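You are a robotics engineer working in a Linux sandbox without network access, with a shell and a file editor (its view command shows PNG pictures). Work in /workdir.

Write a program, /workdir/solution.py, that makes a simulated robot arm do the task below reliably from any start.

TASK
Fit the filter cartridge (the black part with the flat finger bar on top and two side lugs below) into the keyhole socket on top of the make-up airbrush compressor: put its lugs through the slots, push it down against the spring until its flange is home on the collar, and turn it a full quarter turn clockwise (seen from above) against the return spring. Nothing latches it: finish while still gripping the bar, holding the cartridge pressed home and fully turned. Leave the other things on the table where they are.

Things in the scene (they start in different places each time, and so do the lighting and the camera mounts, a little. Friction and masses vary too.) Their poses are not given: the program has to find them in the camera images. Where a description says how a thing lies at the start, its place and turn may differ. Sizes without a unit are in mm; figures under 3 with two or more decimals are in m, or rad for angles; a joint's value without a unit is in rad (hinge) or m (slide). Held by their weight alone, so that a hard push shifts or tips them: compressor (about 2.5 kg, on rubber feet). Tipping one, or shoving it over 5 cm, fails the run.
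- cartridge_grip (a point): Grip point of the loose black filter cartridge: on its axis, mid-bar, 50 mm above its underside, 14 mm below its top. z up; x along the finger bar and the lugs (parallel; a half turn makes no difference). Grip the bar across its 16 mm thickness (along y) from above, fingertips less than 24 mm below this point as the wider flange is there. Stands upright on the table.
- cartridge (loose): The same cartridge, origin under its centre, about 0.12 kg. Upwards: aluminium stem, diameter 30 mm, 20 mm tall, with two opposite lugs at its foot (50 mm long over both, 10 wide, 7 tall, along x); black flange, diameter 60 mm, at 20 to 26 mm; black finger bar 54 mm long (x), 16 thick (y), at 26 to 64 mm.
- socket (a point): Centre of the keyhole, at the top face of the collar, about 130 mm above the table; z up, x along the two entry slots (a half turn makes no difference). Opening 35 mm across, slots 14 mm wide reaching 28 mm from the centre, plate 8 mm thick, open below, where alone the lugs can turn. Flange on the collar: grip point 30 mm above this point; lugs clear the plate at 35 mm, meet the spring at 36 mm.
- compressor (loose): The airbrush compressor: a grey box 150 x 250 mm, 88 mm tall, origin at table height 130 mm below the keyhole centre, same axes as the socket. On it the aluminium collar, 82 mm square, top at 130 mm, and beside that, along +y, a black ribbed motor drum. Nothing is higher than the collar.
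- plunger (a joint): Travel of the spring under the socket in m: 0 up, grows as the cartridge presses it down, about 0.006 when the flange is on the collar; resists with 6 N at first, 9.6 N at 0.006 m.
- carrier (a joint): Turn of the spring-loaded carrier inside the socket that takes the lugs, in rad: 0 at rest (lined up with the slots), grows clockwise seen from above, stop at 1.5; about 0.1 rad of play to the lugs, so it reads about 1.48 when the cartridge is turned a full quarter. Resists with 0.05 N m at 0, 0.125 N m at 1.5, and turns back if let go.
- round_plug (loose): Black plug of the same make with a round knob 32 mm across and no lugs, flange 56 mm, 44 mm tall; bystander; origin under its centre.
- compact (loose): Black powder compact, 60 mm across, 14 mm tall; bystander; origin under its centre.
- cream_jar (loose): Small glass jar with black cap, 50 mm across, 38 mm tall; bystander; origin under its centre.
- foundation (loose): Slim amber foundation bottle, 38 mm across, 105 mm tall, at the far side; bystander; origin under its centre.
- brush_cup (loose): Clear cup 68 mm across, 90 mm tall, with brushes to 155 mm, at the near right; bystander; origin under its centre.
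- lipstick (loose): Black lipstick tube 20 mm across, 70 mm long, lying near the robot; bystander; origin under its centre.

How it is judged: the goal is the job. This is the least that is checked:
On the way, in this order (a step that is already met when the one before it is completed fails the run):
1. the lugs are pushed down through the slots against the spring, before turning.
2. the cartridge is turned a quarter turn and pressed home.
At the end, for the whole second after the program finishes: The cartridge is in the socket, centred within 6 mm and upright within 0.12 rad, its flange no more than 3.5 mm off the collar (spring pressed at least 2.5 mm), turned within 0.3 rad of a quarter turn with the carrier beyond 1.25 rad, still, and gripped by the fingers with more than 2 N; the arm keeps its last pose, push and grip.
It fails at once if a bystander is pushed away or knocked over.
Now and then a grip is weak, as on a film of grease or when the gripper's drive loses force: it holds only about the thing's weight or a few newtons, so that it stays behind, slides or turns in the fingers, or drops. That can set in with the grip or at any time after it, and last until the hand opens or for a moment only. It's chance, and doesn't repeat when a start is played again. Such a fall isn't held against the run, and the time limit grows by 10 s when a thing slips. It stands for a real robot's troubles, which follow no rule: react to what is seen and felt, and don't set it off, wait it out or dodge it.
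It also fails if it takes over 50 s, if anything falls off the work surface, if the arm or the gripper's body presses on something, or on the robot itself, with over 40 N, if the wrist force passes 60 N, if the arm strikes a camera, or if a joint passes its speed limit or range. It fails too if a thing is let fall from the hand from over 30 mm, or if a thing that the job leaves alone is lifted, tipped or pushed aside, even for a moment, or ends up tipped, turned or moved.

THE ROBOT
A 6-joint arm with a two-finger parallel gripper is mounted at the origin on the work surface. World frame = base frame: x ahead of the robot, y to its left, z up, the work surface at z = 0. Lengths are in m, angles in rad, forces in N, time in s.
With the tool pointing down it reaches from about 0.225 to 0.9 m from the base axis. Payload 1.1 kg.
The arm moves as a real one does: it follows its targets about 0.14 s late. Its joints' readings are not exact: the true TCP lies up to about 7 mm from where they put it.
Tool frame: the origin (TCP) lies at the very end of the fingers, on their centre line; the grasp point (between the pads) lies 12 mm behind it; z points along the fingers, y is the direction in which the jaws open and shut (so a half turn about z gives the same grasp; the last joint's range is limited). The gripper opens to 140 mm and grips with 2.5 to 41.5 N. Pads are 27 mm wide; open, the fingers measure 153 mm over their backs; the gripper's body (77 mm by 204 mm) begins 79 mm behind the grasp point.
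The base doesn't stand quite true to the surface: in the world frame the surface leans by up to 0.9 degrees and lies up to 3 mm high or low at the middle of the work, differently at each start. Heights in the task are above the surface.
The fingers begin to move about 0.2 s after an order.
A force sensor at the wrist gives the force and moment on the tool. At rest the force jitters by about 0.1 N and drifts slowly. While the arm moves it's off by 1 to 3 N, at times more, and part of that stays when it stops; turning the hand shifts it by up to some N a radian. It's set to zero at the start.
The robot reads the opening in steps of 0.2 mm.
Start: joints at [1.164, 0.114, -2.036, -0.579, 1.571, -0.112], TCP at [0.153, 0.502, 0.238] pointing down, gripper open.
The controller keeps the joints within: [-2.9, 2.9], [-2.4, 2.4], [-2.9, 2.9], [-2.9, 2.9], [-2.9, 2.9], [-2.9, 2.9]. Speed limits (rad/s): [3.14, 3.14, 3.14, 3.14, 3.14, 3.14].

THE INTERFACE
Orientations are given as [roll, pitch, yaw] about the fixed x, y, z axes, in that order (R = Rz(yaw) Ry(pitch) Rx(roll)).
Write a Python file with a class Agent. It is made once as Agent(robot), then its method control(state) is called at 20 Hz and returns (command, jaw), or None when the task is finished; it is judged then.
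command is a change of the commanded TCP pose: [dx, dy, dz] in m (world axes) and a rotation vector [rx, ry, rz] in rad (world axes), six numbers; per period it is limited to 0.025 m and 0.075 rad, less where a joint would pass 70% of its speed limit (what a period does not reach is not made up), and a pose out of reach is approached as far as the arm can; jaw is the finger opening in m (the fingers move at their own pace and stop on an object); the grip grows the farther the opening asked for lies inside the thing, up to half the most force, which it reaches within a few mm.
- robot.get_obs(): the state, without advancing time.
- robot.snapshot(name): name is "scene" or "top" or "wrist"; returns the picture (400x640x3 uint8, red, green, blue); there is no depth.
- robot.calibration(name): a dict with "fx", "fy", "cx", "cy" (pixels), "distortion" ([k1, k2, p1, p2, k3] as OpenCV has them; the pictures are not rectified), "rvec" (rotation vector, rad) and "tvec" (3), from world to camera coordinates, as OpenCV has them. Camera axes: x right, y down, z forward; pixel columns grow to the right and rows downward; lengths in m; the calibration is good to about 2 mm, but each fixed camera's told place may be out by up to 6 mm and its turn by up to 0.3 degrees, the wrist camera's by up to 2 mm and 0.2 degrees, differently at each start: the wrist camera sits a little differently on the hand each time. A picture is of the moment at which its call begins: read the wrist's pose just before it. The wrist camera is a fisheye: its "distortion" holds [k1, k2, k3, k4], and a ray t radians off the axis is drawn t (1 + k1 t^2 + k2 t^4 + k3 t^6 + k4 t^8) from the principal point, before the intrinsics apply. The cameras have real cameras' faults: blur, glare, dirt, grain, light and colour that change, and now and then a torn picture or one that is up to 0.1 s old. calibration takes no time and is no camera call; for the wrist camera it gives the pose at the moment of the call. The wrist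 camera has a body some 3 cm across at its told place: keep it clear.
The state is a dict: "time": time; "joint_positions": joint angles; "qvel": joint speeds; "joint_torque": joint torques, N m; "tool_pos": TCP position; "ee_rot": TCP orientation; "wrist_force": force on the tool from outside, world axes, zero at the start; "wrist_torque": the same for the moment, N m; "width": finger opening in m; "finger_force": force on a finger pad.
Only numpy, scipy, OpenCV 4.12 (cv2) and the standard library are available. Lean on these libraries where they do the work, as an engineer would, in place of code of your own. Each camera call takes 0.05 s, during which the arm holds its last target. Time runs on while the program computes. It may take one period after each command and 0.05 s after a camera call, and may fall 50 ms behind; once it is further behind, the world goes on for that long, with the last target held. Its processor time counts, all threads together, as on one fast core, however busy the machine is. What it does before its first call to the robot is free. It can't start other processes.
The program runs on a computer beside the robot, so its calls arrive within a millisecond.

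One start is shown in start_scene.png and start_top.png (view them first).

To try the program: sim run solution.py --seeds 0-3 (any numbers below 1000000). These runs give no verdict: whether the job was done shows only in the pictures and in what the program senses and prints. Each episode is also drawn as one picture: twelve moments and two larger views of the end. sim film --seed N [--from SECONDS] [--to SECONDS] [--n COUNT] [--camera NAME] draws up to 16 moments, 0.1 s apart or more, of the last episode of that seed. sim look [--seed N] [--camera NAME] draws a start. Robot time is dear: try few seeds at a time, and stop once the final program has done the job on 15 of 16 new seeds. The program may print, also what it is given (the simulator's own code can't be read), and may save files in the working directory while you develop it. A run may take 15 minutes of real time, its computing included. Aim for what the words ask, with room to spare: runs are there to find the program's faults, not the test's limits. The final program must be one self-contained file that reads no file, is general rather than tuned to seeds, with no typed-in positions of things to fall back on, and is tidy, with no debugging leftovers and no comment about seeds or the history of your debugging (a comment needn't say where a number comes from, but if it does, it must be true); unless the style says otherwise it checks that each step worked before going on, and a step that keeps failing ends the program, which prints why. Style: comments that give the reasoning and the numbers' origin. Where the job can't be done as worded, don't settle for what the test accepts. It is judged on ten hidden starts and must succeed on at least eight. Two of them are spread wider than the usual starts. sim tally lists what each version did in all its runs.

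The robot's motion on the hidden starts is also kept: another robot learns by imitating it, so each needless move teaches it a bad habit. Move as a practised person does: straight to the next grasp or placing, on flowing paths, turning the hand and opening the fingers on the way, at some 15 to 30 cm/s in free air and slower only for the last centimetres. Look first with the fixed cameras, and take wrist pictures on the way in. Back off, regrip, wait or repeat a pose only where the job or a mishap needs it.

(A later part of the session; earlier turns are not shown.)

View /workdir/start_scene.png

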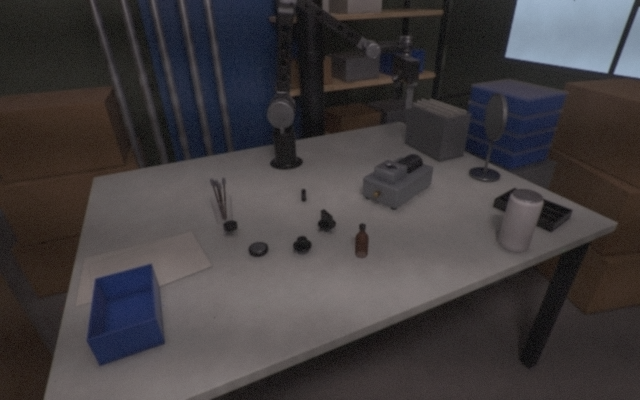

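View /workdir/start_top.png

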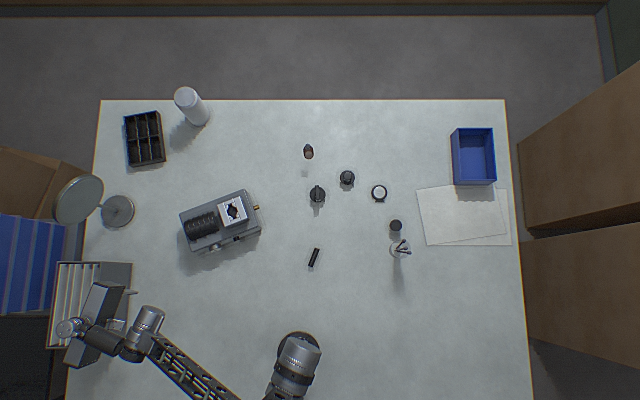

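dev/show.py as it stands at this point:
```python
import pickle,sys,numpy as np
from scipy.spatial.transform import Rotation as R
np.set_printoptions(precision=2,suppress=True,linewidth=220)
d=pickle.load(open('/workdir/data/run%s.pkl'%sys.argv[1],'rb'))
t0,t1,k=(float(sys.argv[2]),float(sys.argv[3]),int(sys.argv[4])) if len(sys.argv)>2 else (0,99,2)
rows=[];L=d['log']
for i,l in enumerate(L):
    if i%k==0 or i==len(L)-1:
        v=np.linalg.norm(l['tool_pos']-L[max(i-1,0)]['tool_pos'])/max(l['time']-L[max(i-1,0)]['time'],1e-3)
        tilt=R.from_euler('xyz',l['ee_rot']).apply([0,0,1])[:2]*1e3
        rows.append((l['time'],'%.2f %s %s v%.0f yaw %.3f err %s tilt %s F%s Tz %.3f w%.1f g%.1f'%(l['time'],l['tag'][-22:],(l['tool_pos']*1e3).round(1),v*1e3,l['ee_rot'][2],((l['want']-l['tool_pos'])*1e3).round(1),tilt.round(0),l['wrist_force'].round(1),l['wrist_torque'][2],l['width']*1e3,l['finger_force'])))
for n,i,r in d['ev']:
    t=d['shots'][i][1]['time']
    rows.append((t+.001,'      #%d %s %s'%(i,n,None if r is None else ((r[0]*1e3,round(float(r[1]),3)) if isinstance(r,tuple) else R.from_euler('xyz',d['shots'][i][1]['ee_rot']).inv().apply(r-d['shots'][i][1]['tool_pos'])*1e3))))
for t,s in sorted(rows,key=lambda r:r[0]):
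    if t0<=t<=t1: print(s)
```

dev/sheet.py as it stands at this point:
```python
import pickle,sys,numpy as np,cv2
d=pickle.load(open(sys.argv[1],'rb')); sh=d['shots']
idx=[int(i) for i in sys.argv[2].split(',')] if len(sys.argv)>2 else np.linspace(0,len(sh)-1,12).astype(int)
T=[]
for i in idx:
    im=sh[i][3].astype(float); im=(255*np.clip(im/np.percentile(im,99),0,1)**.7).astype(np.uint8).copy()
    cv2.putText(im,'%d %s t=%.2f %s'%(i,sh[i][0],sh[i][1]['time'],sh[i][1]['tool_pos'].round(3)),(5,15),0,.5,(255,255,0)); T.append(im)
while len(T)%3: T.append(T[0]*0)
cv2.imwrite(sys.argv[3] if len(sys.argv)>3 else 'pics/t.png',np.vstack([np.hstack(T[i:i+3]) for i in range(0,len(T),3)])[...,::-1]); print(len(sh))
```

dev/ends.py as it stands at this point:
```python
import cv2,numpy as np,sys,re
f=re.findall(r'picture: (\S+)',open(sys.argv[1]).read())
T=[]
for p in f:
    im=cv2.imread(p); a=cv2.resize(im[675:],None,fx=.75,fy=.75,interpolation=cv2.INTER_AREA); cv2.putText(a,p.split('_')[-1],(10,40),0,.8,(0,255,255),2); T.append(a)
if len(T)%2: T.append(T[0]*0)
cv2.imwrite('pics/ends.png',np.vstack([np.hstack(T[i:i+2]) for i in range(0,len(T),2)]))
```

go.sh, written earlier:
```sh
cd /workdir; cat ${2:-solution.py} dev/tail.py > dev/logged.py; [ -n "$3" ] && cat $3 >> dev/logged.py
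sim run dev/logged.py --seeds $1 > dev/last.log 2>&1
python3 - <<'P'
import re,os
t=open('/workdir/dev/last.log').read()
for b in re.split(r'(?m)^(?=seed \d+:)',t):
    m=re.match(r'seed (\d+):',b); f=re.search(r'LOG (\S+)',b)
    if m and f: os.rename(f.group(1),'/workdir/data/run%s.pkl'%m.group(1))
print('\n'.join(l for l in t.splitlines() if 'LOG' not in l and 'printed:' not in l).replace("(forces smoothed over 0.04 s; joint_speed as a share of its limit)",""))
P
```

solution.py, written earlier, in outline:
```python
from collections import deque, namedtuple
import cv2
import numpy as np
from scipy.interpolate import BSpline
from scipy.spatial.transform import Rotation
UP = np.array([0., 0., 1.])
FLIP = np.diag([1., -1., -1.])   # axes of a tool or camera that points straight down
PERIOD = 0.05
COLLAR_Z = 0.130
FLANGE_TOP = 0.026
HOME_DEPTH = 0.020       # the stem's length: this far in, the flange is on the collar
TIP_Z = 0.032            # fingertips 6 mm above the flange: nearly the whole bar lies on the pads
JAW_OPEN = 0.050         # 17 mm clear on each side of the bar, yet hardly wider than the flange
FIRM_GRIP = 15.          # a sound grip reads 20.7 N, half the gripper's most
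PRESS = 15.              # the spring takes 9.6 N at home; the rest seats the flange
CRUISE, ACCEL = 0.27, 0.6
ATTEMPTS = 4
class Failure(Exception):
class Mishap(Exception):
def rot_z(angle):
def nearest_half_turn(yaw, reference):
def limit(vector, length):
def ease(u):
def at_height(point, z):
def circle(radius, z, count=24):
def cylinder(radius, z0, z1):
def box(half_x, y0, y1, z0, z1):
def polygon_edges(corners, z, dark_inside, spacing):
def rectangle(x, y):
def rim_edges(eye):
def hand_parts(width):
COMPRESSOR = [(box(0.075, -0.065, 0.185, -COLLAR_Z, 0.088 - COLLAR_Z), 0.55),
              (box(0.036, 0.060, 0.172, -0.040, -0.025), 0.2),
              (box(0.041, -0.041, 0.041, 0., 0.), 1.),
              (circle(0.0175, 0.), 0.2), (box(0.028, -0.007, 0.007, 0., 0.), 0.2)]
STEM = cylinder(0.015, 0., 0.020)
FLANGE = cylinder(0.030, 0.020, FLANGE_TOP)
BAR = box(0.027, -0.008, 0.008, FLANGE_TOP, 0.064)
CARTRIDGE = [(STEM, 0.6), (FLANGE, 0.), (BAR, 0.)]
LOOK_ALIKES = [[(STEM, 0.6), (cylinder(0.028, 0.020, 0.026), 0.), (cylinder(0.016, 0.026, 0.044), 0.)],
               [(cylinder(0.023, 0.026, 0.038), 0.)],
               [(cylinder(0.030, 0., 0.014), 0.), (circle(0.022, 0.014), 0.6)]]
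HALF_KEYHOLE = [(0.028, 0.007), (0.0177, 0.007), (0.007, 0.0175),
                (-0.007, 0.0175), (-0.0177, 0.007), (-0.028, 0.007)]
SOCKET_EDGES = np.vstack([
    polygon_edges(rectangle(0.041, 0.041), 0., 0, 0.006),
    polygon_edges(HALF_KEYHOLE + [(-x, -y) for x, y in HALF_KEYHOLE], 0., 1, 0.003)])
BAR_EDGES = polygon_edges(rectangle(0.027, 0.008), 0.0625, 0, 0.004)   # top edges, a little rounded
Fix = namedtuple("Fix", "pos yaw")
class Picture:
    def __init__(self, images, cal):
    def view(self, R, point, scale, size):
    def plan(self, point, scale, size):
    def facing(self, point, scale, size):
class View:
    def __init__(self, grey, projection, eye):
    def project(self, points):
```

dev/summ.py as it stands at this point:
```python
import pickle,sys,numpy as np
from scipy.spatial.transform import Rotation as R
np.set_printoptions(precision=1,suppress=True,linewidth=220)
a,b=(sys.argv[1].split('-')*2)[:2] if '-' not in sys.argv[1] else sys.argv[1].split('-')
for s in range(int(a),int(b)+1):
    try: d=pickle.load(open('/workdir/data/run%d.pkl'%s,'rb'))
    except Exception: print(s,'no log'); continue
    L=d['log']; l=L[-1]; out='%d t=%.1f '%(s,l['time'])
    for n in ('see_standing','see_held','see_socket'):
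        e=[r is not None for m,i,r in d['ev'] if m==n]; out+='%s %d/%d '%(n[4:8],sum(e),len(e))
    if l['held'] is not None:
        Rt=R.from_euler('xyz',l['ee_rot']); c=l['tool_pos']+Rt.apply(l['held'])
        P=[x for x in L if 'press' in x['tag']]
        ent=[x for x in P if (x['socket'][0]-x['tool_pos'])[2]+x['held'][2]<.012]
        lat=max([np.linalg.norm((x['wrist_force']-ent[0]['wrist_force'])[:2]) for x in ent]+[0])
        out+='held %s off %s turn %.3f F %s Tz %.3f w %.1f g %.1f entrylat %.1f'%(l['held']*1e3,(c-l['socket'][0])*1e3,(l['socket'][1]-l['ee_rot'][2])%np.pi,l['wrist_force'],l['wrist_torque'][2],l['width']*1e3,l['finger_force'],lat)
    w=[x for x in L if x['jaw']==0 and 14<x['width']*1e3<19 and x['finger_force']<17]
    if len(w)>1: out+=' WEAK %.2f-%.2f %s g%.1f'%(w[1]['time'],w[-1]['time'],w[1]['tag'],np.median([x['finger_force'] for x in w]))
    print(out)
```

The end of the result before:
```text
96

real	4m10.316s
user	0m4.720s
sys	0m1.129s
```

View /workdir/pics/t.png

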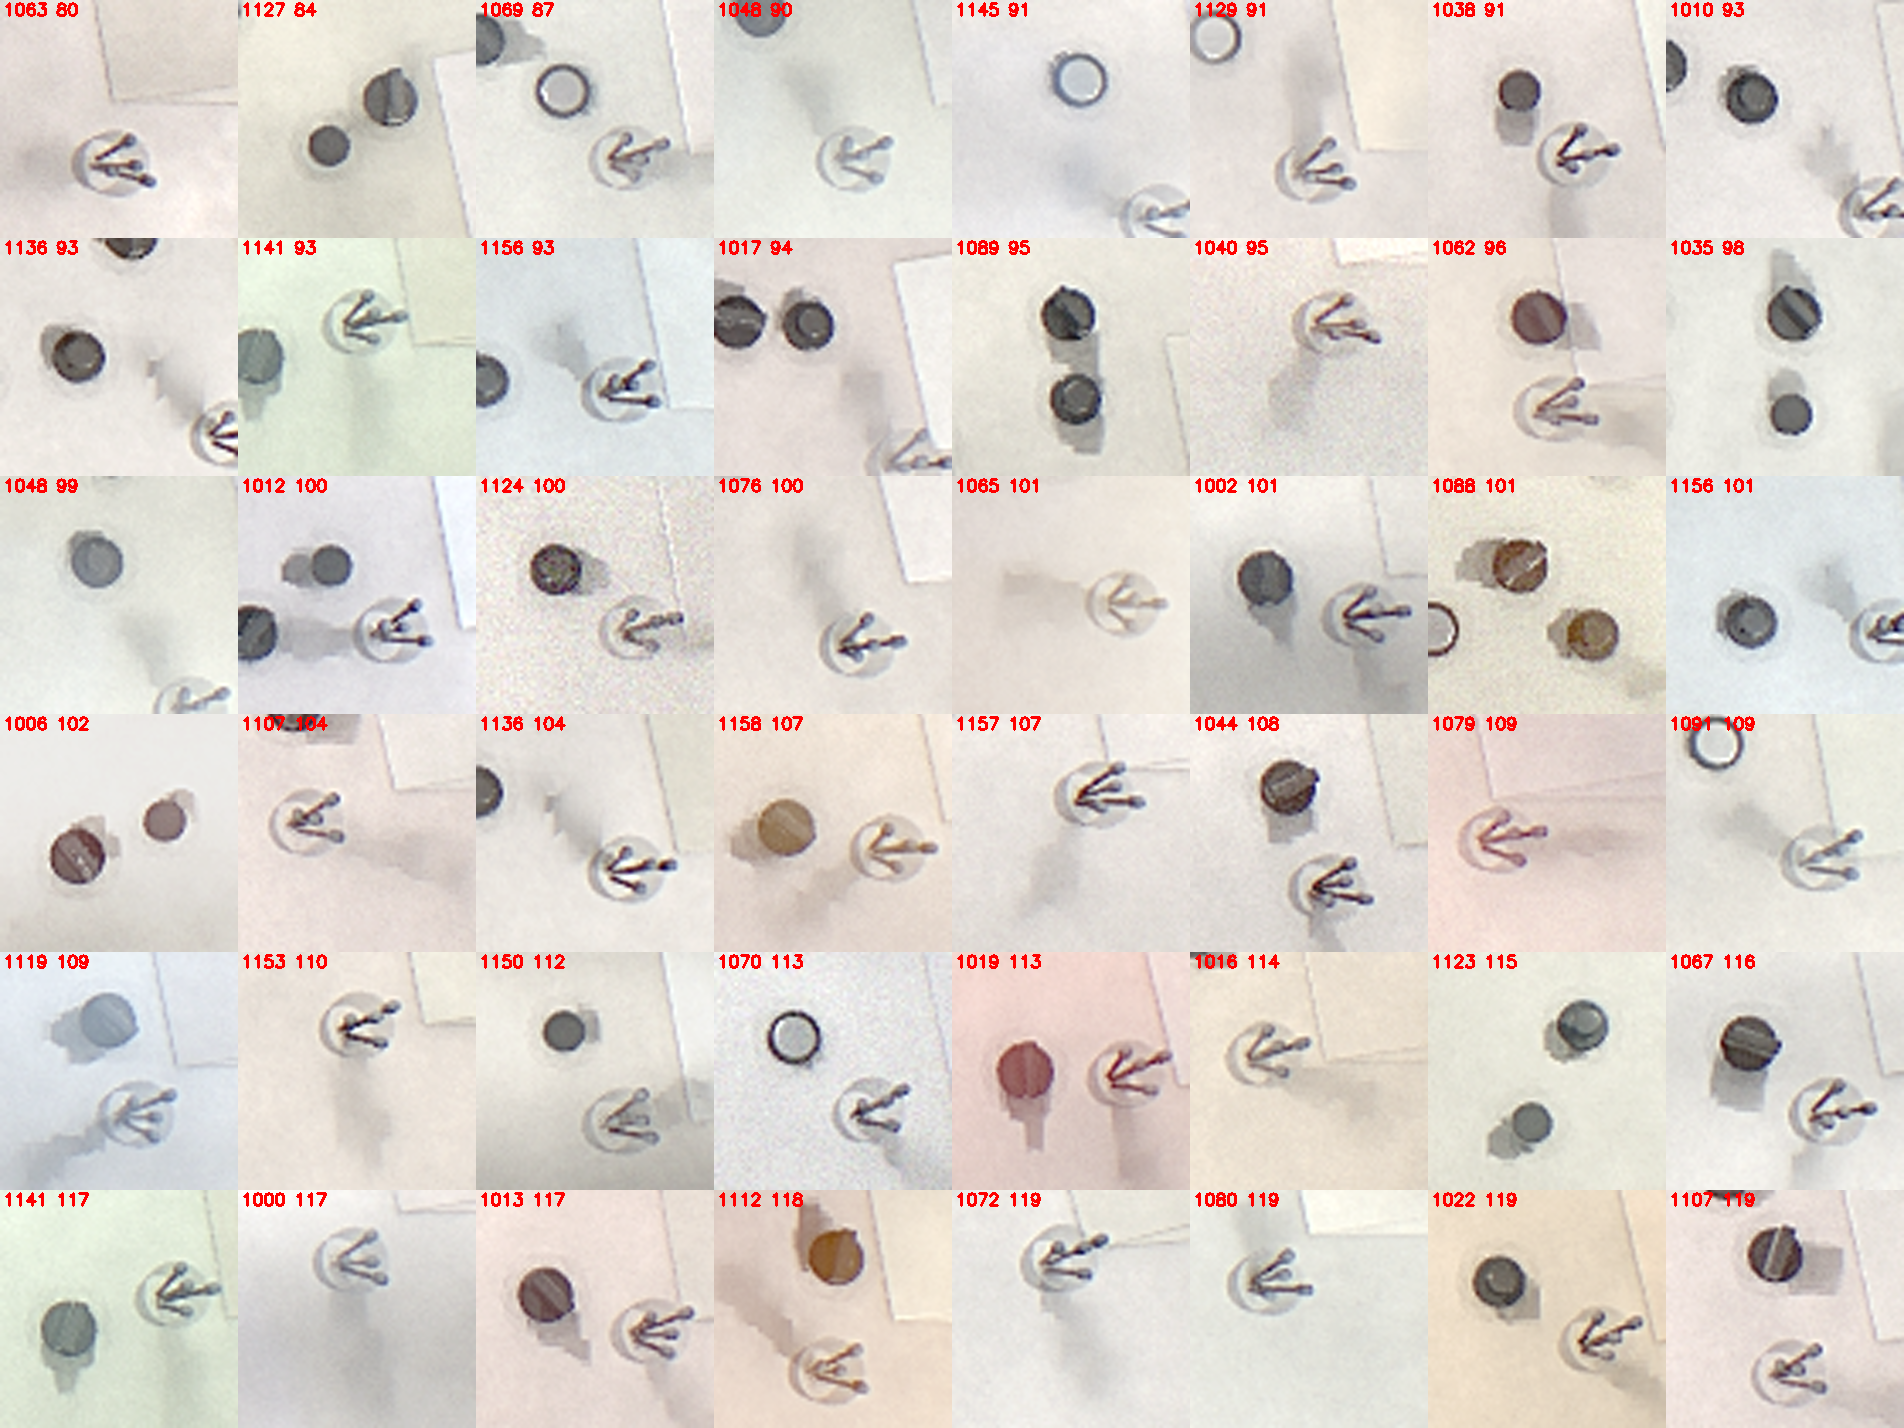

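```bash
cd /workdir; for s in 1019 1002 1044; do bash dev/go.sh $s; done; python3 dev/show.py 1019 3.6 6.2 2; sim film --seed 1019 --from 3.8 --to 6.2 --n 12 --camera scene;  python3 dev/sheet.py data/run1019.pkl 4,6,8,9,10,11,12,13,14
```

View /workdir/pics/t.png

```text
seed 1019: ran (14.37 s, 0.07 s of it while the program computed)
  peaks : {'wrist_N': 17.63, 'joint_speed': 0.42}
    The grip weakened: setting the cartridge down to grip it afresh.
    Fitted: turned 1.57 rad against 0.15 N m, pressed with 15 N, gripped with 21 N.
seed 1019 drawn, picture: /workdir/pics/film_68_1019.png
1 run
seed 1002: ran (13.29 s, 0.09 s of it while the program computed)
  peaks : {'wrist_N': 14.36, 'joint_speed': 0.42}
    Fitted: turned 1.57 rad against 0.14 N m, pressed with 13 N, gripped with 21 N.
seed 1002 drawn, picture: /workdir/pics/film_69_1002.png
1 run
seed 1044: ran (14.69 s, 0.09 s of it while the program computed)
  peaks : {'wrist_N': 18.59, 'joint_speed': 0.42}
    Fitted: turned 1.57 rad against 0.15 N m, pressed with 15 N, gripped with 21 N.
seed 1044 drawn, picture: /workdir/pics/film_70_1044.png
1 run
3.62 reach/travel [ 377.7 -265.2  186.5] v267 yaw -0.026 err [ 12.8 -35.7 -37.3] tilt [ 3. -0.] F[ 0.4  0.3 -0.6] Tz -0.006 w50.1 g0.0
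      #7 see_standing (array([ 392.1 , -303.77,   -2.15]), -0.026)
3.77 reach/travel [ 386.3 -290.9  163.3] v194 yaw -0.036 err [  5.5 -12.9 -42.4] tilt [2. 1.] F[ 0.6 -0.   0. ] Tz -0.008 w50.1 g0.0
      #8 see_standing (array([ 391.91, -303.17,   -1.  ]), -0.023)
3.92 reach/travel [ 390.9 -301.7  139.5] v160 yaw -0.032 err [  1.   -1.8 -50. ] tilt [ 4. -1.] F[-0.8 -1.5  0.9] Tz -0.009 w50.1 g0.0
      #9 see_standing (array([ 391.74, -303.01,   -0.94]), -0.023)
4.08 reach/travel [ 391.8 -303.1  109. ] v202 yaw -0.028 err [  0.1  -0.2 -41.3] tilt [ 3. -0.] F[-0.8  0.9  0.8] Tz -0.005 w50.1 g0.0
      #10 see_standing (array([ 391.66, -303.07,   -0.45]), -0.025)
4.22 reach/travel [ 391.3 -302.6   81.7] v156 yaw -0.026 err [  0.5  -0.6 -29.1] tilt [1. 2.] F[ 0.1  1.3 -0.3] Tz -0.008 w50.1 g0.0
      #11 see_standing (array([ 391.41, -303.18,   -0.44]), -0.016)
4.38 reach/travel [ 391.3 -302.7   63. ] v105 yaw -0.025 err [  0.4  -0.4 -17.5] tilt [1. 2.] F[-0.1  1.1 -0.9] Tz -0.000 w50.1 g0.0
4.47 reach/travel [ 391.6 -303.1   53.5] v95 yaw -0.024 err [  0.1   0.  -13.8] tilt [2. 0.] F[ 0.3 -0.6  0.6] Tz -0.000 w50.1 g0.0
4.58 reach/travel [ 391.4 -303.2   46.4] v64 yaw -0.024 err [  0.2   0.1 -11.1] tilt [1. 0.] F[-0.6 -0.5 -0.8] Tz 0.001 w50.1 g0.0
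4.67 reach/travel [ 391.7 -303.5   41. ] v52 yaw -0.023 err [-0.1  0.4 -9.4] tilt [ 1. -0.] F[-0.6 -0.8  0.4] Tz -0.004 w50.1 g0.0
4.78 carry/close [ 391.8 -303.3   36.4] v44 yaw -0.023 err [-0.2  0.2 -5. ] tilt [ 1. -0.] F[-0.2  0.3  0.2] Tz 0.004 w50.1 g0.0
4.88 carry/close [ 391.8 -302.9   33.3] v25 yaw -0.022 err [-0.2 -0.2 -1.9] tilt [-1.  1.] F[ 0.1 -0.4 -0.1] Tz -0.012 w50.1 g0.0
4.97 carry/close [ 391.9 -302.7   32.8] v3 yaw -0.022 err [-0.3 -0.3 -1.4] tilt [-0.  0.] F[-0.2  0.1  0.4] Tz -0.006 w50.1 g0.0
5.08 carry/close [ 392.1 -302.8   32.9] v2 yaw -0.021 err [-0.5 -0.3 -1.5] tilt [ 0. -0.] F[-0.1 -0.  -0. ] Tz -0.002 w36.4 g0.0
5.17 carry/close [ 392.2 -302.8   32.9] v1 yaw -0.021 err [-0.6 -0.3 -1.5] tilt [ 1. -0.] F[ 2.4  2.1 -0.9] Tz -0.026 w15.8 g9.5
5.28 approach_socket/travel [ 392.2 -302.9   32.9] v0 yaw -0.021 err [-0.5 -0.2 -0. ] tilt [ 0. -1.] F[-0.3 -0.2  1.5] Tz -0.014 w15.8 g20.7
      #12 see_held [-0.87  0.92 31.55]
5.42 carry [ 391.9 -302.7   32.9] v3 yaw -0.021 err [0. 0. 0.] tilt [-0.  0.] F[ 0.7 -0.3 -1.2] Tz -0.010 w16.0 g9.4
5.53 carry/travel [ 391.3 -302.1   35.7] v41 yaw -0.021 err [ 0.3 -1.  -4.3] tilt [-2.  2.] F[ 0.3 -0.1 -0.2] Tz -0.017 w16.0 g8.9
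5.62 carry/release [ 392.  -302.7   35.1] v20 yaw -0.021 err [-0.4 -0.4 -3.7] tilt [ 1. -1.] F[0.  0.1 0.5] Tz 0.008 w16.0 g8.9
5.72 carry/close [ 391.7 -302.5   32.9] v18 yaw -0.020 err [-0.1 -0.6 -1.5] tilt [-1.  0.] F[ 0.  -0.4  0.1] Tz 0.000 w29.5 g0.0
5.83 carry/close [ 391.6 -302.7   32.4] v3 yaw -0.020 err [-0.  -0.4 -1. ] tilt [-1.  0.] F[ 0.3 -0.3 -0. ] Tz 0.010 w46.3 g0.0
5.92 carry/close [ 391.6 -303.    32.5] v3 yaw -0.021 err [ 0.  -0.1 -1.1] tilt [-0.  0.] F[-0.1 -0.   0.1] Tz -0.000 w49.5 g0.0
6.03 carry/close [ 391.5 -303.2   32.5] v2 yaw -0.021 err [ 0.1  0.1 -1.2] tilt [ 0. -0.] F[-0.2 -0.3  0.1] Tz -0.017 w36.4 g0.0
6.12 carry/close [ 391.5 -303.2   32.5] v2 yaw -0.021 err [ 0.1  0.1 -1.1] tilt [0. 0.] F[ 1.8  2.1 -0.9] Tz -0.018 w15.8 g10.6
picture: /workdir/pics/part_1_1019.png
23
```

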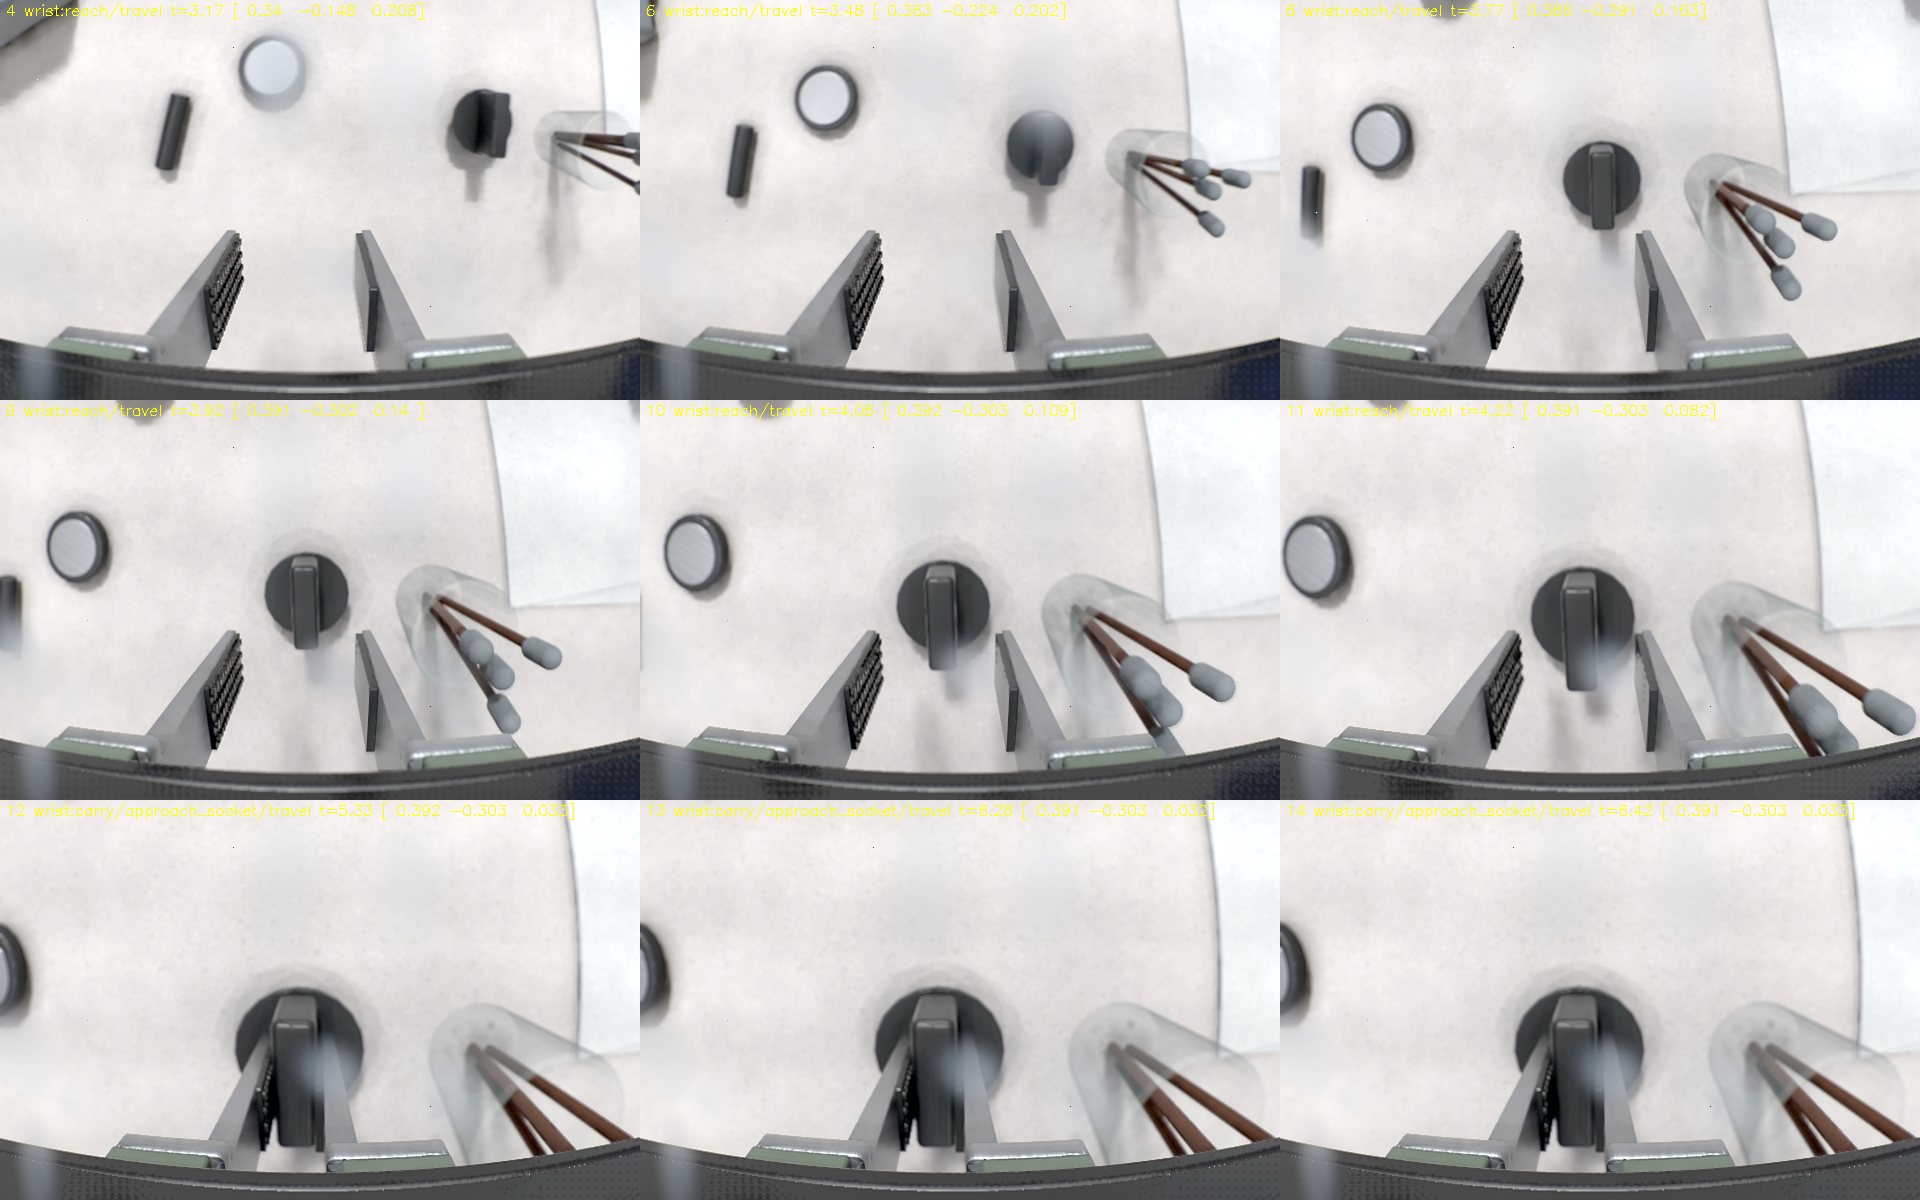

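```bash
cd /workdir; cat > dev/t9.py <<'E'
import sys,pickle,numpy as np,cv2
sys.path.insert(0,'.')
from solution import *
rows=[]
for s in (1019,1002,1044):
  d=pickle.load(open('data/run%d.pkl'%s,'rb')); sh=d['shots']; g=[x for x in d['log'] if 'close' in x['tag']][0]['tool_pos']*[1,1,0]
  a=[i for i,x in enumerate(sh) if 'reach' in x[0]][-2]; b=[i for i,x in enumerate(sh) if 'approach' in x[0] and .06<x[1]['tool_pos'][2]<.19][:1] or [i for i,x in enumerate(sh) if 'approach' in x[0] and x[1]['tool_pos'][2]<.06][-1:]
  r=[Picture([sh[i][3]],sh[i][2]).plan(g+[0,0,.004],.001,(320,320)).grey for i in (a,b[0])]
  r=[x/np.percentile(x,90)*230 for x in r]; print(s,sh[a][1]['tool_pos'],sh[b[0]][1]['tool_pos'], 'max |F| near grasp',max(np.linalg.norm(x['wrist_force']) for x in d['log'] if x['tool_pos'][2]<.08 and x['width']>.04))
  rows.append(np.hstack([np.dstack([r[0]]*3),np.dstack([r[1]]*3),np.dstack([r[0],r[0],r[1]])]))
cv2.imwrite('pics/t.png',cv2.resize(np.vstack(rows).clip(0,255).astype(np.uint8),None,fx=1.5,fy=1.5))
E
python3 dev/t9.py; sim run solution.py --seeds 208-215 > dev/f3.log 2>&1; grep -v "drawn\|printed" dev/f3.log | sed 's/(forces.*limit)//'; python3 dev/ends.py dev/f3.log
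```

View /workdir/pics/t.png

View /workdir/pics/ends.png

```text
1019 [ 0.39175561 -0.3030942   0.10901167] [ 0.39056375 -0.30183313  0.04908743] max |F| near grasp 1.4250214402361445
1002 [ 0.3626019  -0.33165345  0.11376801] [ 0.36158745 -0.32838232  0.05043222] max |F| near grasp 1.9251032654258422
1044 [ 0.43696183 -0.34847157  0.10875126] [ 0.43751302 -0.34537714  0.07871896] max |F| near grasp 1.339012301252408
seed 208: ran (13.44 s, 0.09 s of it while the program computed)
  peaks : {'wrist_N': 17.3, 'joint_speed': 0.42}
    Fitted: turned 1.57 rad against 0.15 N m, pressed with 15 N, gripped with 21 N.
seed 209: ran (12.68 s, 0.08 s of it while the program computed)
  peaks : {'wrist_N': 16.32, 'joint_speed': 0.47}
    Fitted: turned 1.57 rad against 0.17 N m, pressed with 14 N, gripped with 21 N.
seed 210: ran (13.62 s, 0.07 s of it while the program computed)
  peaks : {'wrist_N': 20.9, 'joint_speed': 0.42}
    Fitted: turned 1.57 rad against 0.17 N m, pressed with 20 N, gripped with 21 N.
seed 211: ran (12.83 s, 0.08 s of it while the program computed)
  peaks : {'wrist_N': 16.07, 'joint_speed': 0.42}
    Fitted: turned 1.57 rad against 0.16 N m, pressed with 15 N, gripped with 21 N.
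seed 212: ran (13.17 s, 0.07 s of it while the program computed)
  peaks : {'wrist_N': 19.25, 'joint_speed': 0.42}
    Fitted: turned 1.57 rad against 0.18 N m, pressed with 18 N, gripped with 21 N.
seed 213: ran (12.18 s, 0.08 s of it while the program computed)
  peaks : {'wrist_N': 20.69, 'joint_speed': 0.42}
    Fitted: turned 1.57 rad against 0.17 N m, pressed with 16 N, gripped with 21 N.
seed 214: ran (13.54 s, 0.09 s of it while the program computed)
  peaks : {'wrist_N': 19.15, 'joint_speed': 0.42}
    Fitted: turned 1.57 rad against 0.17 N m, pressed with 17 N, gripped with 21 N.
seed 215: ran (13.68 s, 0.08 s of it while the program computed)
  peaks : {'wrist_N': 16.91, 'joint_speed': 0.51}
    Fitted: turned 1.57 rad against 0.17 N m, pressed with 16 N, gripped with 21 N.
8 run
```

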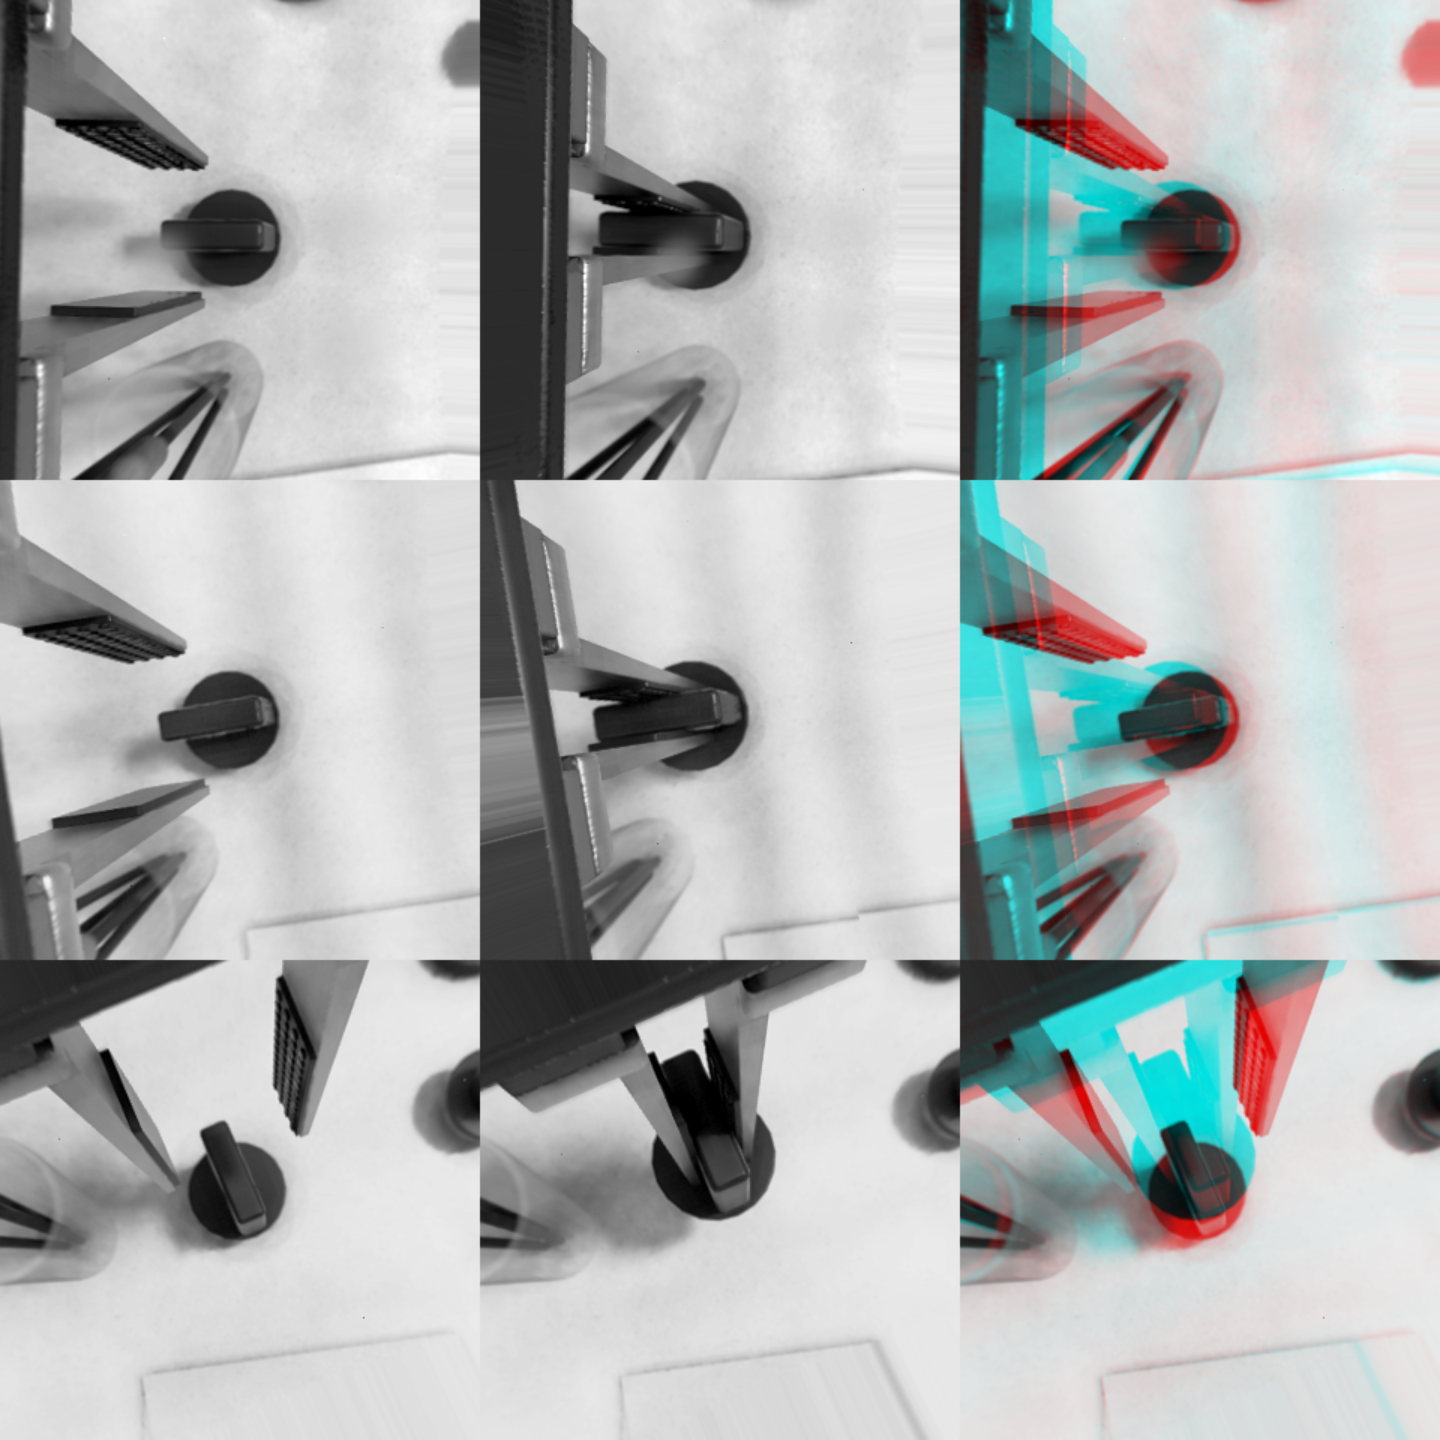

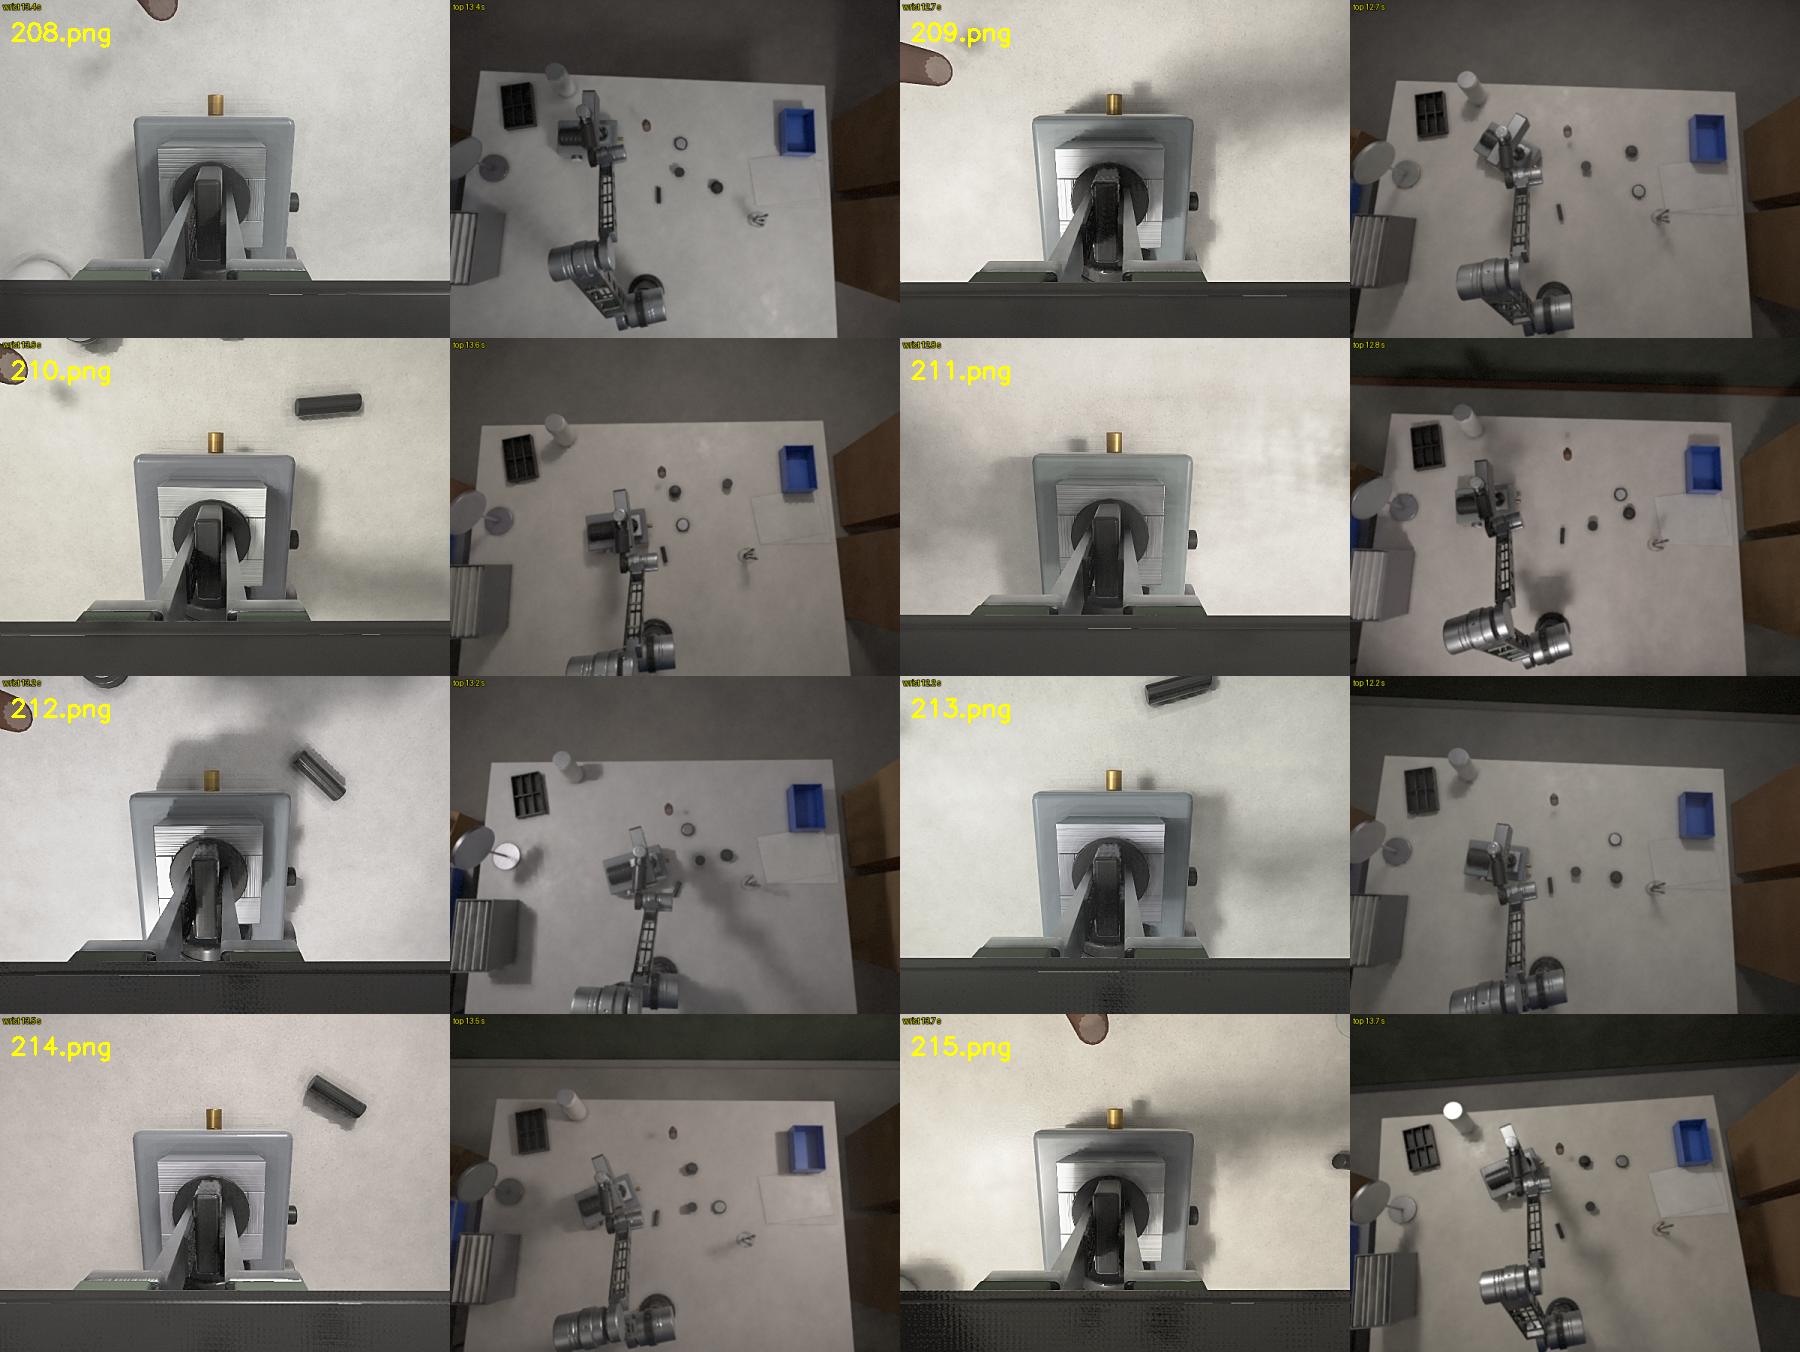

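```bash
cd /workdir; sim tally | tail -15; grep -n -i "seed\|debug\|pickle\|open(" solution.py; grep -n "^import\|^from" solution.py; wc -l solution.py
```

```text
version 1, dev/probe0.py: 4 runs, on seeds 0-3; peak wrist force 0 N, highest fall 0 mm, largest shift of a thing to be left alone 0 mm
version 2, dev/probe0.py: 16 runs, on seeds 4-19; peak wrist force 0 N, highest fall 0 mm, largest shift of a thing to be left alone 0 mm
version 3, dev/probe1.py: 3 runs, on seeds 0-2; peak wrist force 18 N, highest fall 0 mm, largest shift of a thing to be left alone 0 mm
version 4, dev/logged.py: 3 runs, on seeds 0-2; peak wrist force 43 N, highest fall 0 mm, largest shift of a thing to be left alone 0 mm
version 5, dev/logged.py: 4 runs, on seeds 0-3; peak wrist force 21 N, highest fall 0 mm, largest shift of a thing to be left alone 0 mm
version 6, dev/logged.py: 8 runs, on seeds 4-11; peak wrist force 18 N, highest fall 0 mm, largest shift of a thing to be left alone 0 mm
version 7, dev/logged.py: 6 runs, on seeds 12-17; peak wrist force 16 N, highest fall 145 mm, largest shift of a thing to be left alone 5 mm
version 8, dev/logged.py: 6 runs, on seeds 20-25; peak wrist force 19 N, highest fall 0 mm, largest shift of a thing to be left alone 0 mm
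version 9, solution.py: 8 runs, on seeds 100-107; peak wrist force 21 N, highest fall 0 mm, largest shift of a thing to be left alone 0 mm
version 10, dev/logged.py: 1 runs, on seeds 104; peak wrist force 16 N, highest fall 0 mm, largest shift of a thing to be left alone 0 mm
version 11, solution.py as it stands: 16 runs, on seeds 200-215; peak wrist force 21 N, highest fall 0 mm, largest shift of a thing to be left alone 0 mm
version 12, dev/logged.py: 3 runs, on seeds 1002,1019,1044; peak wrist force 19 N, highest fall 0 mm, largest shift of a thing to be left alone 0 mm
9:from collections import deque, namedtuple
11:import cv2
12:import numpy as np
13:from scipy.interpolate import BSpline
14:from scipy.spatial.transform import Rotation
874 solution.py
```

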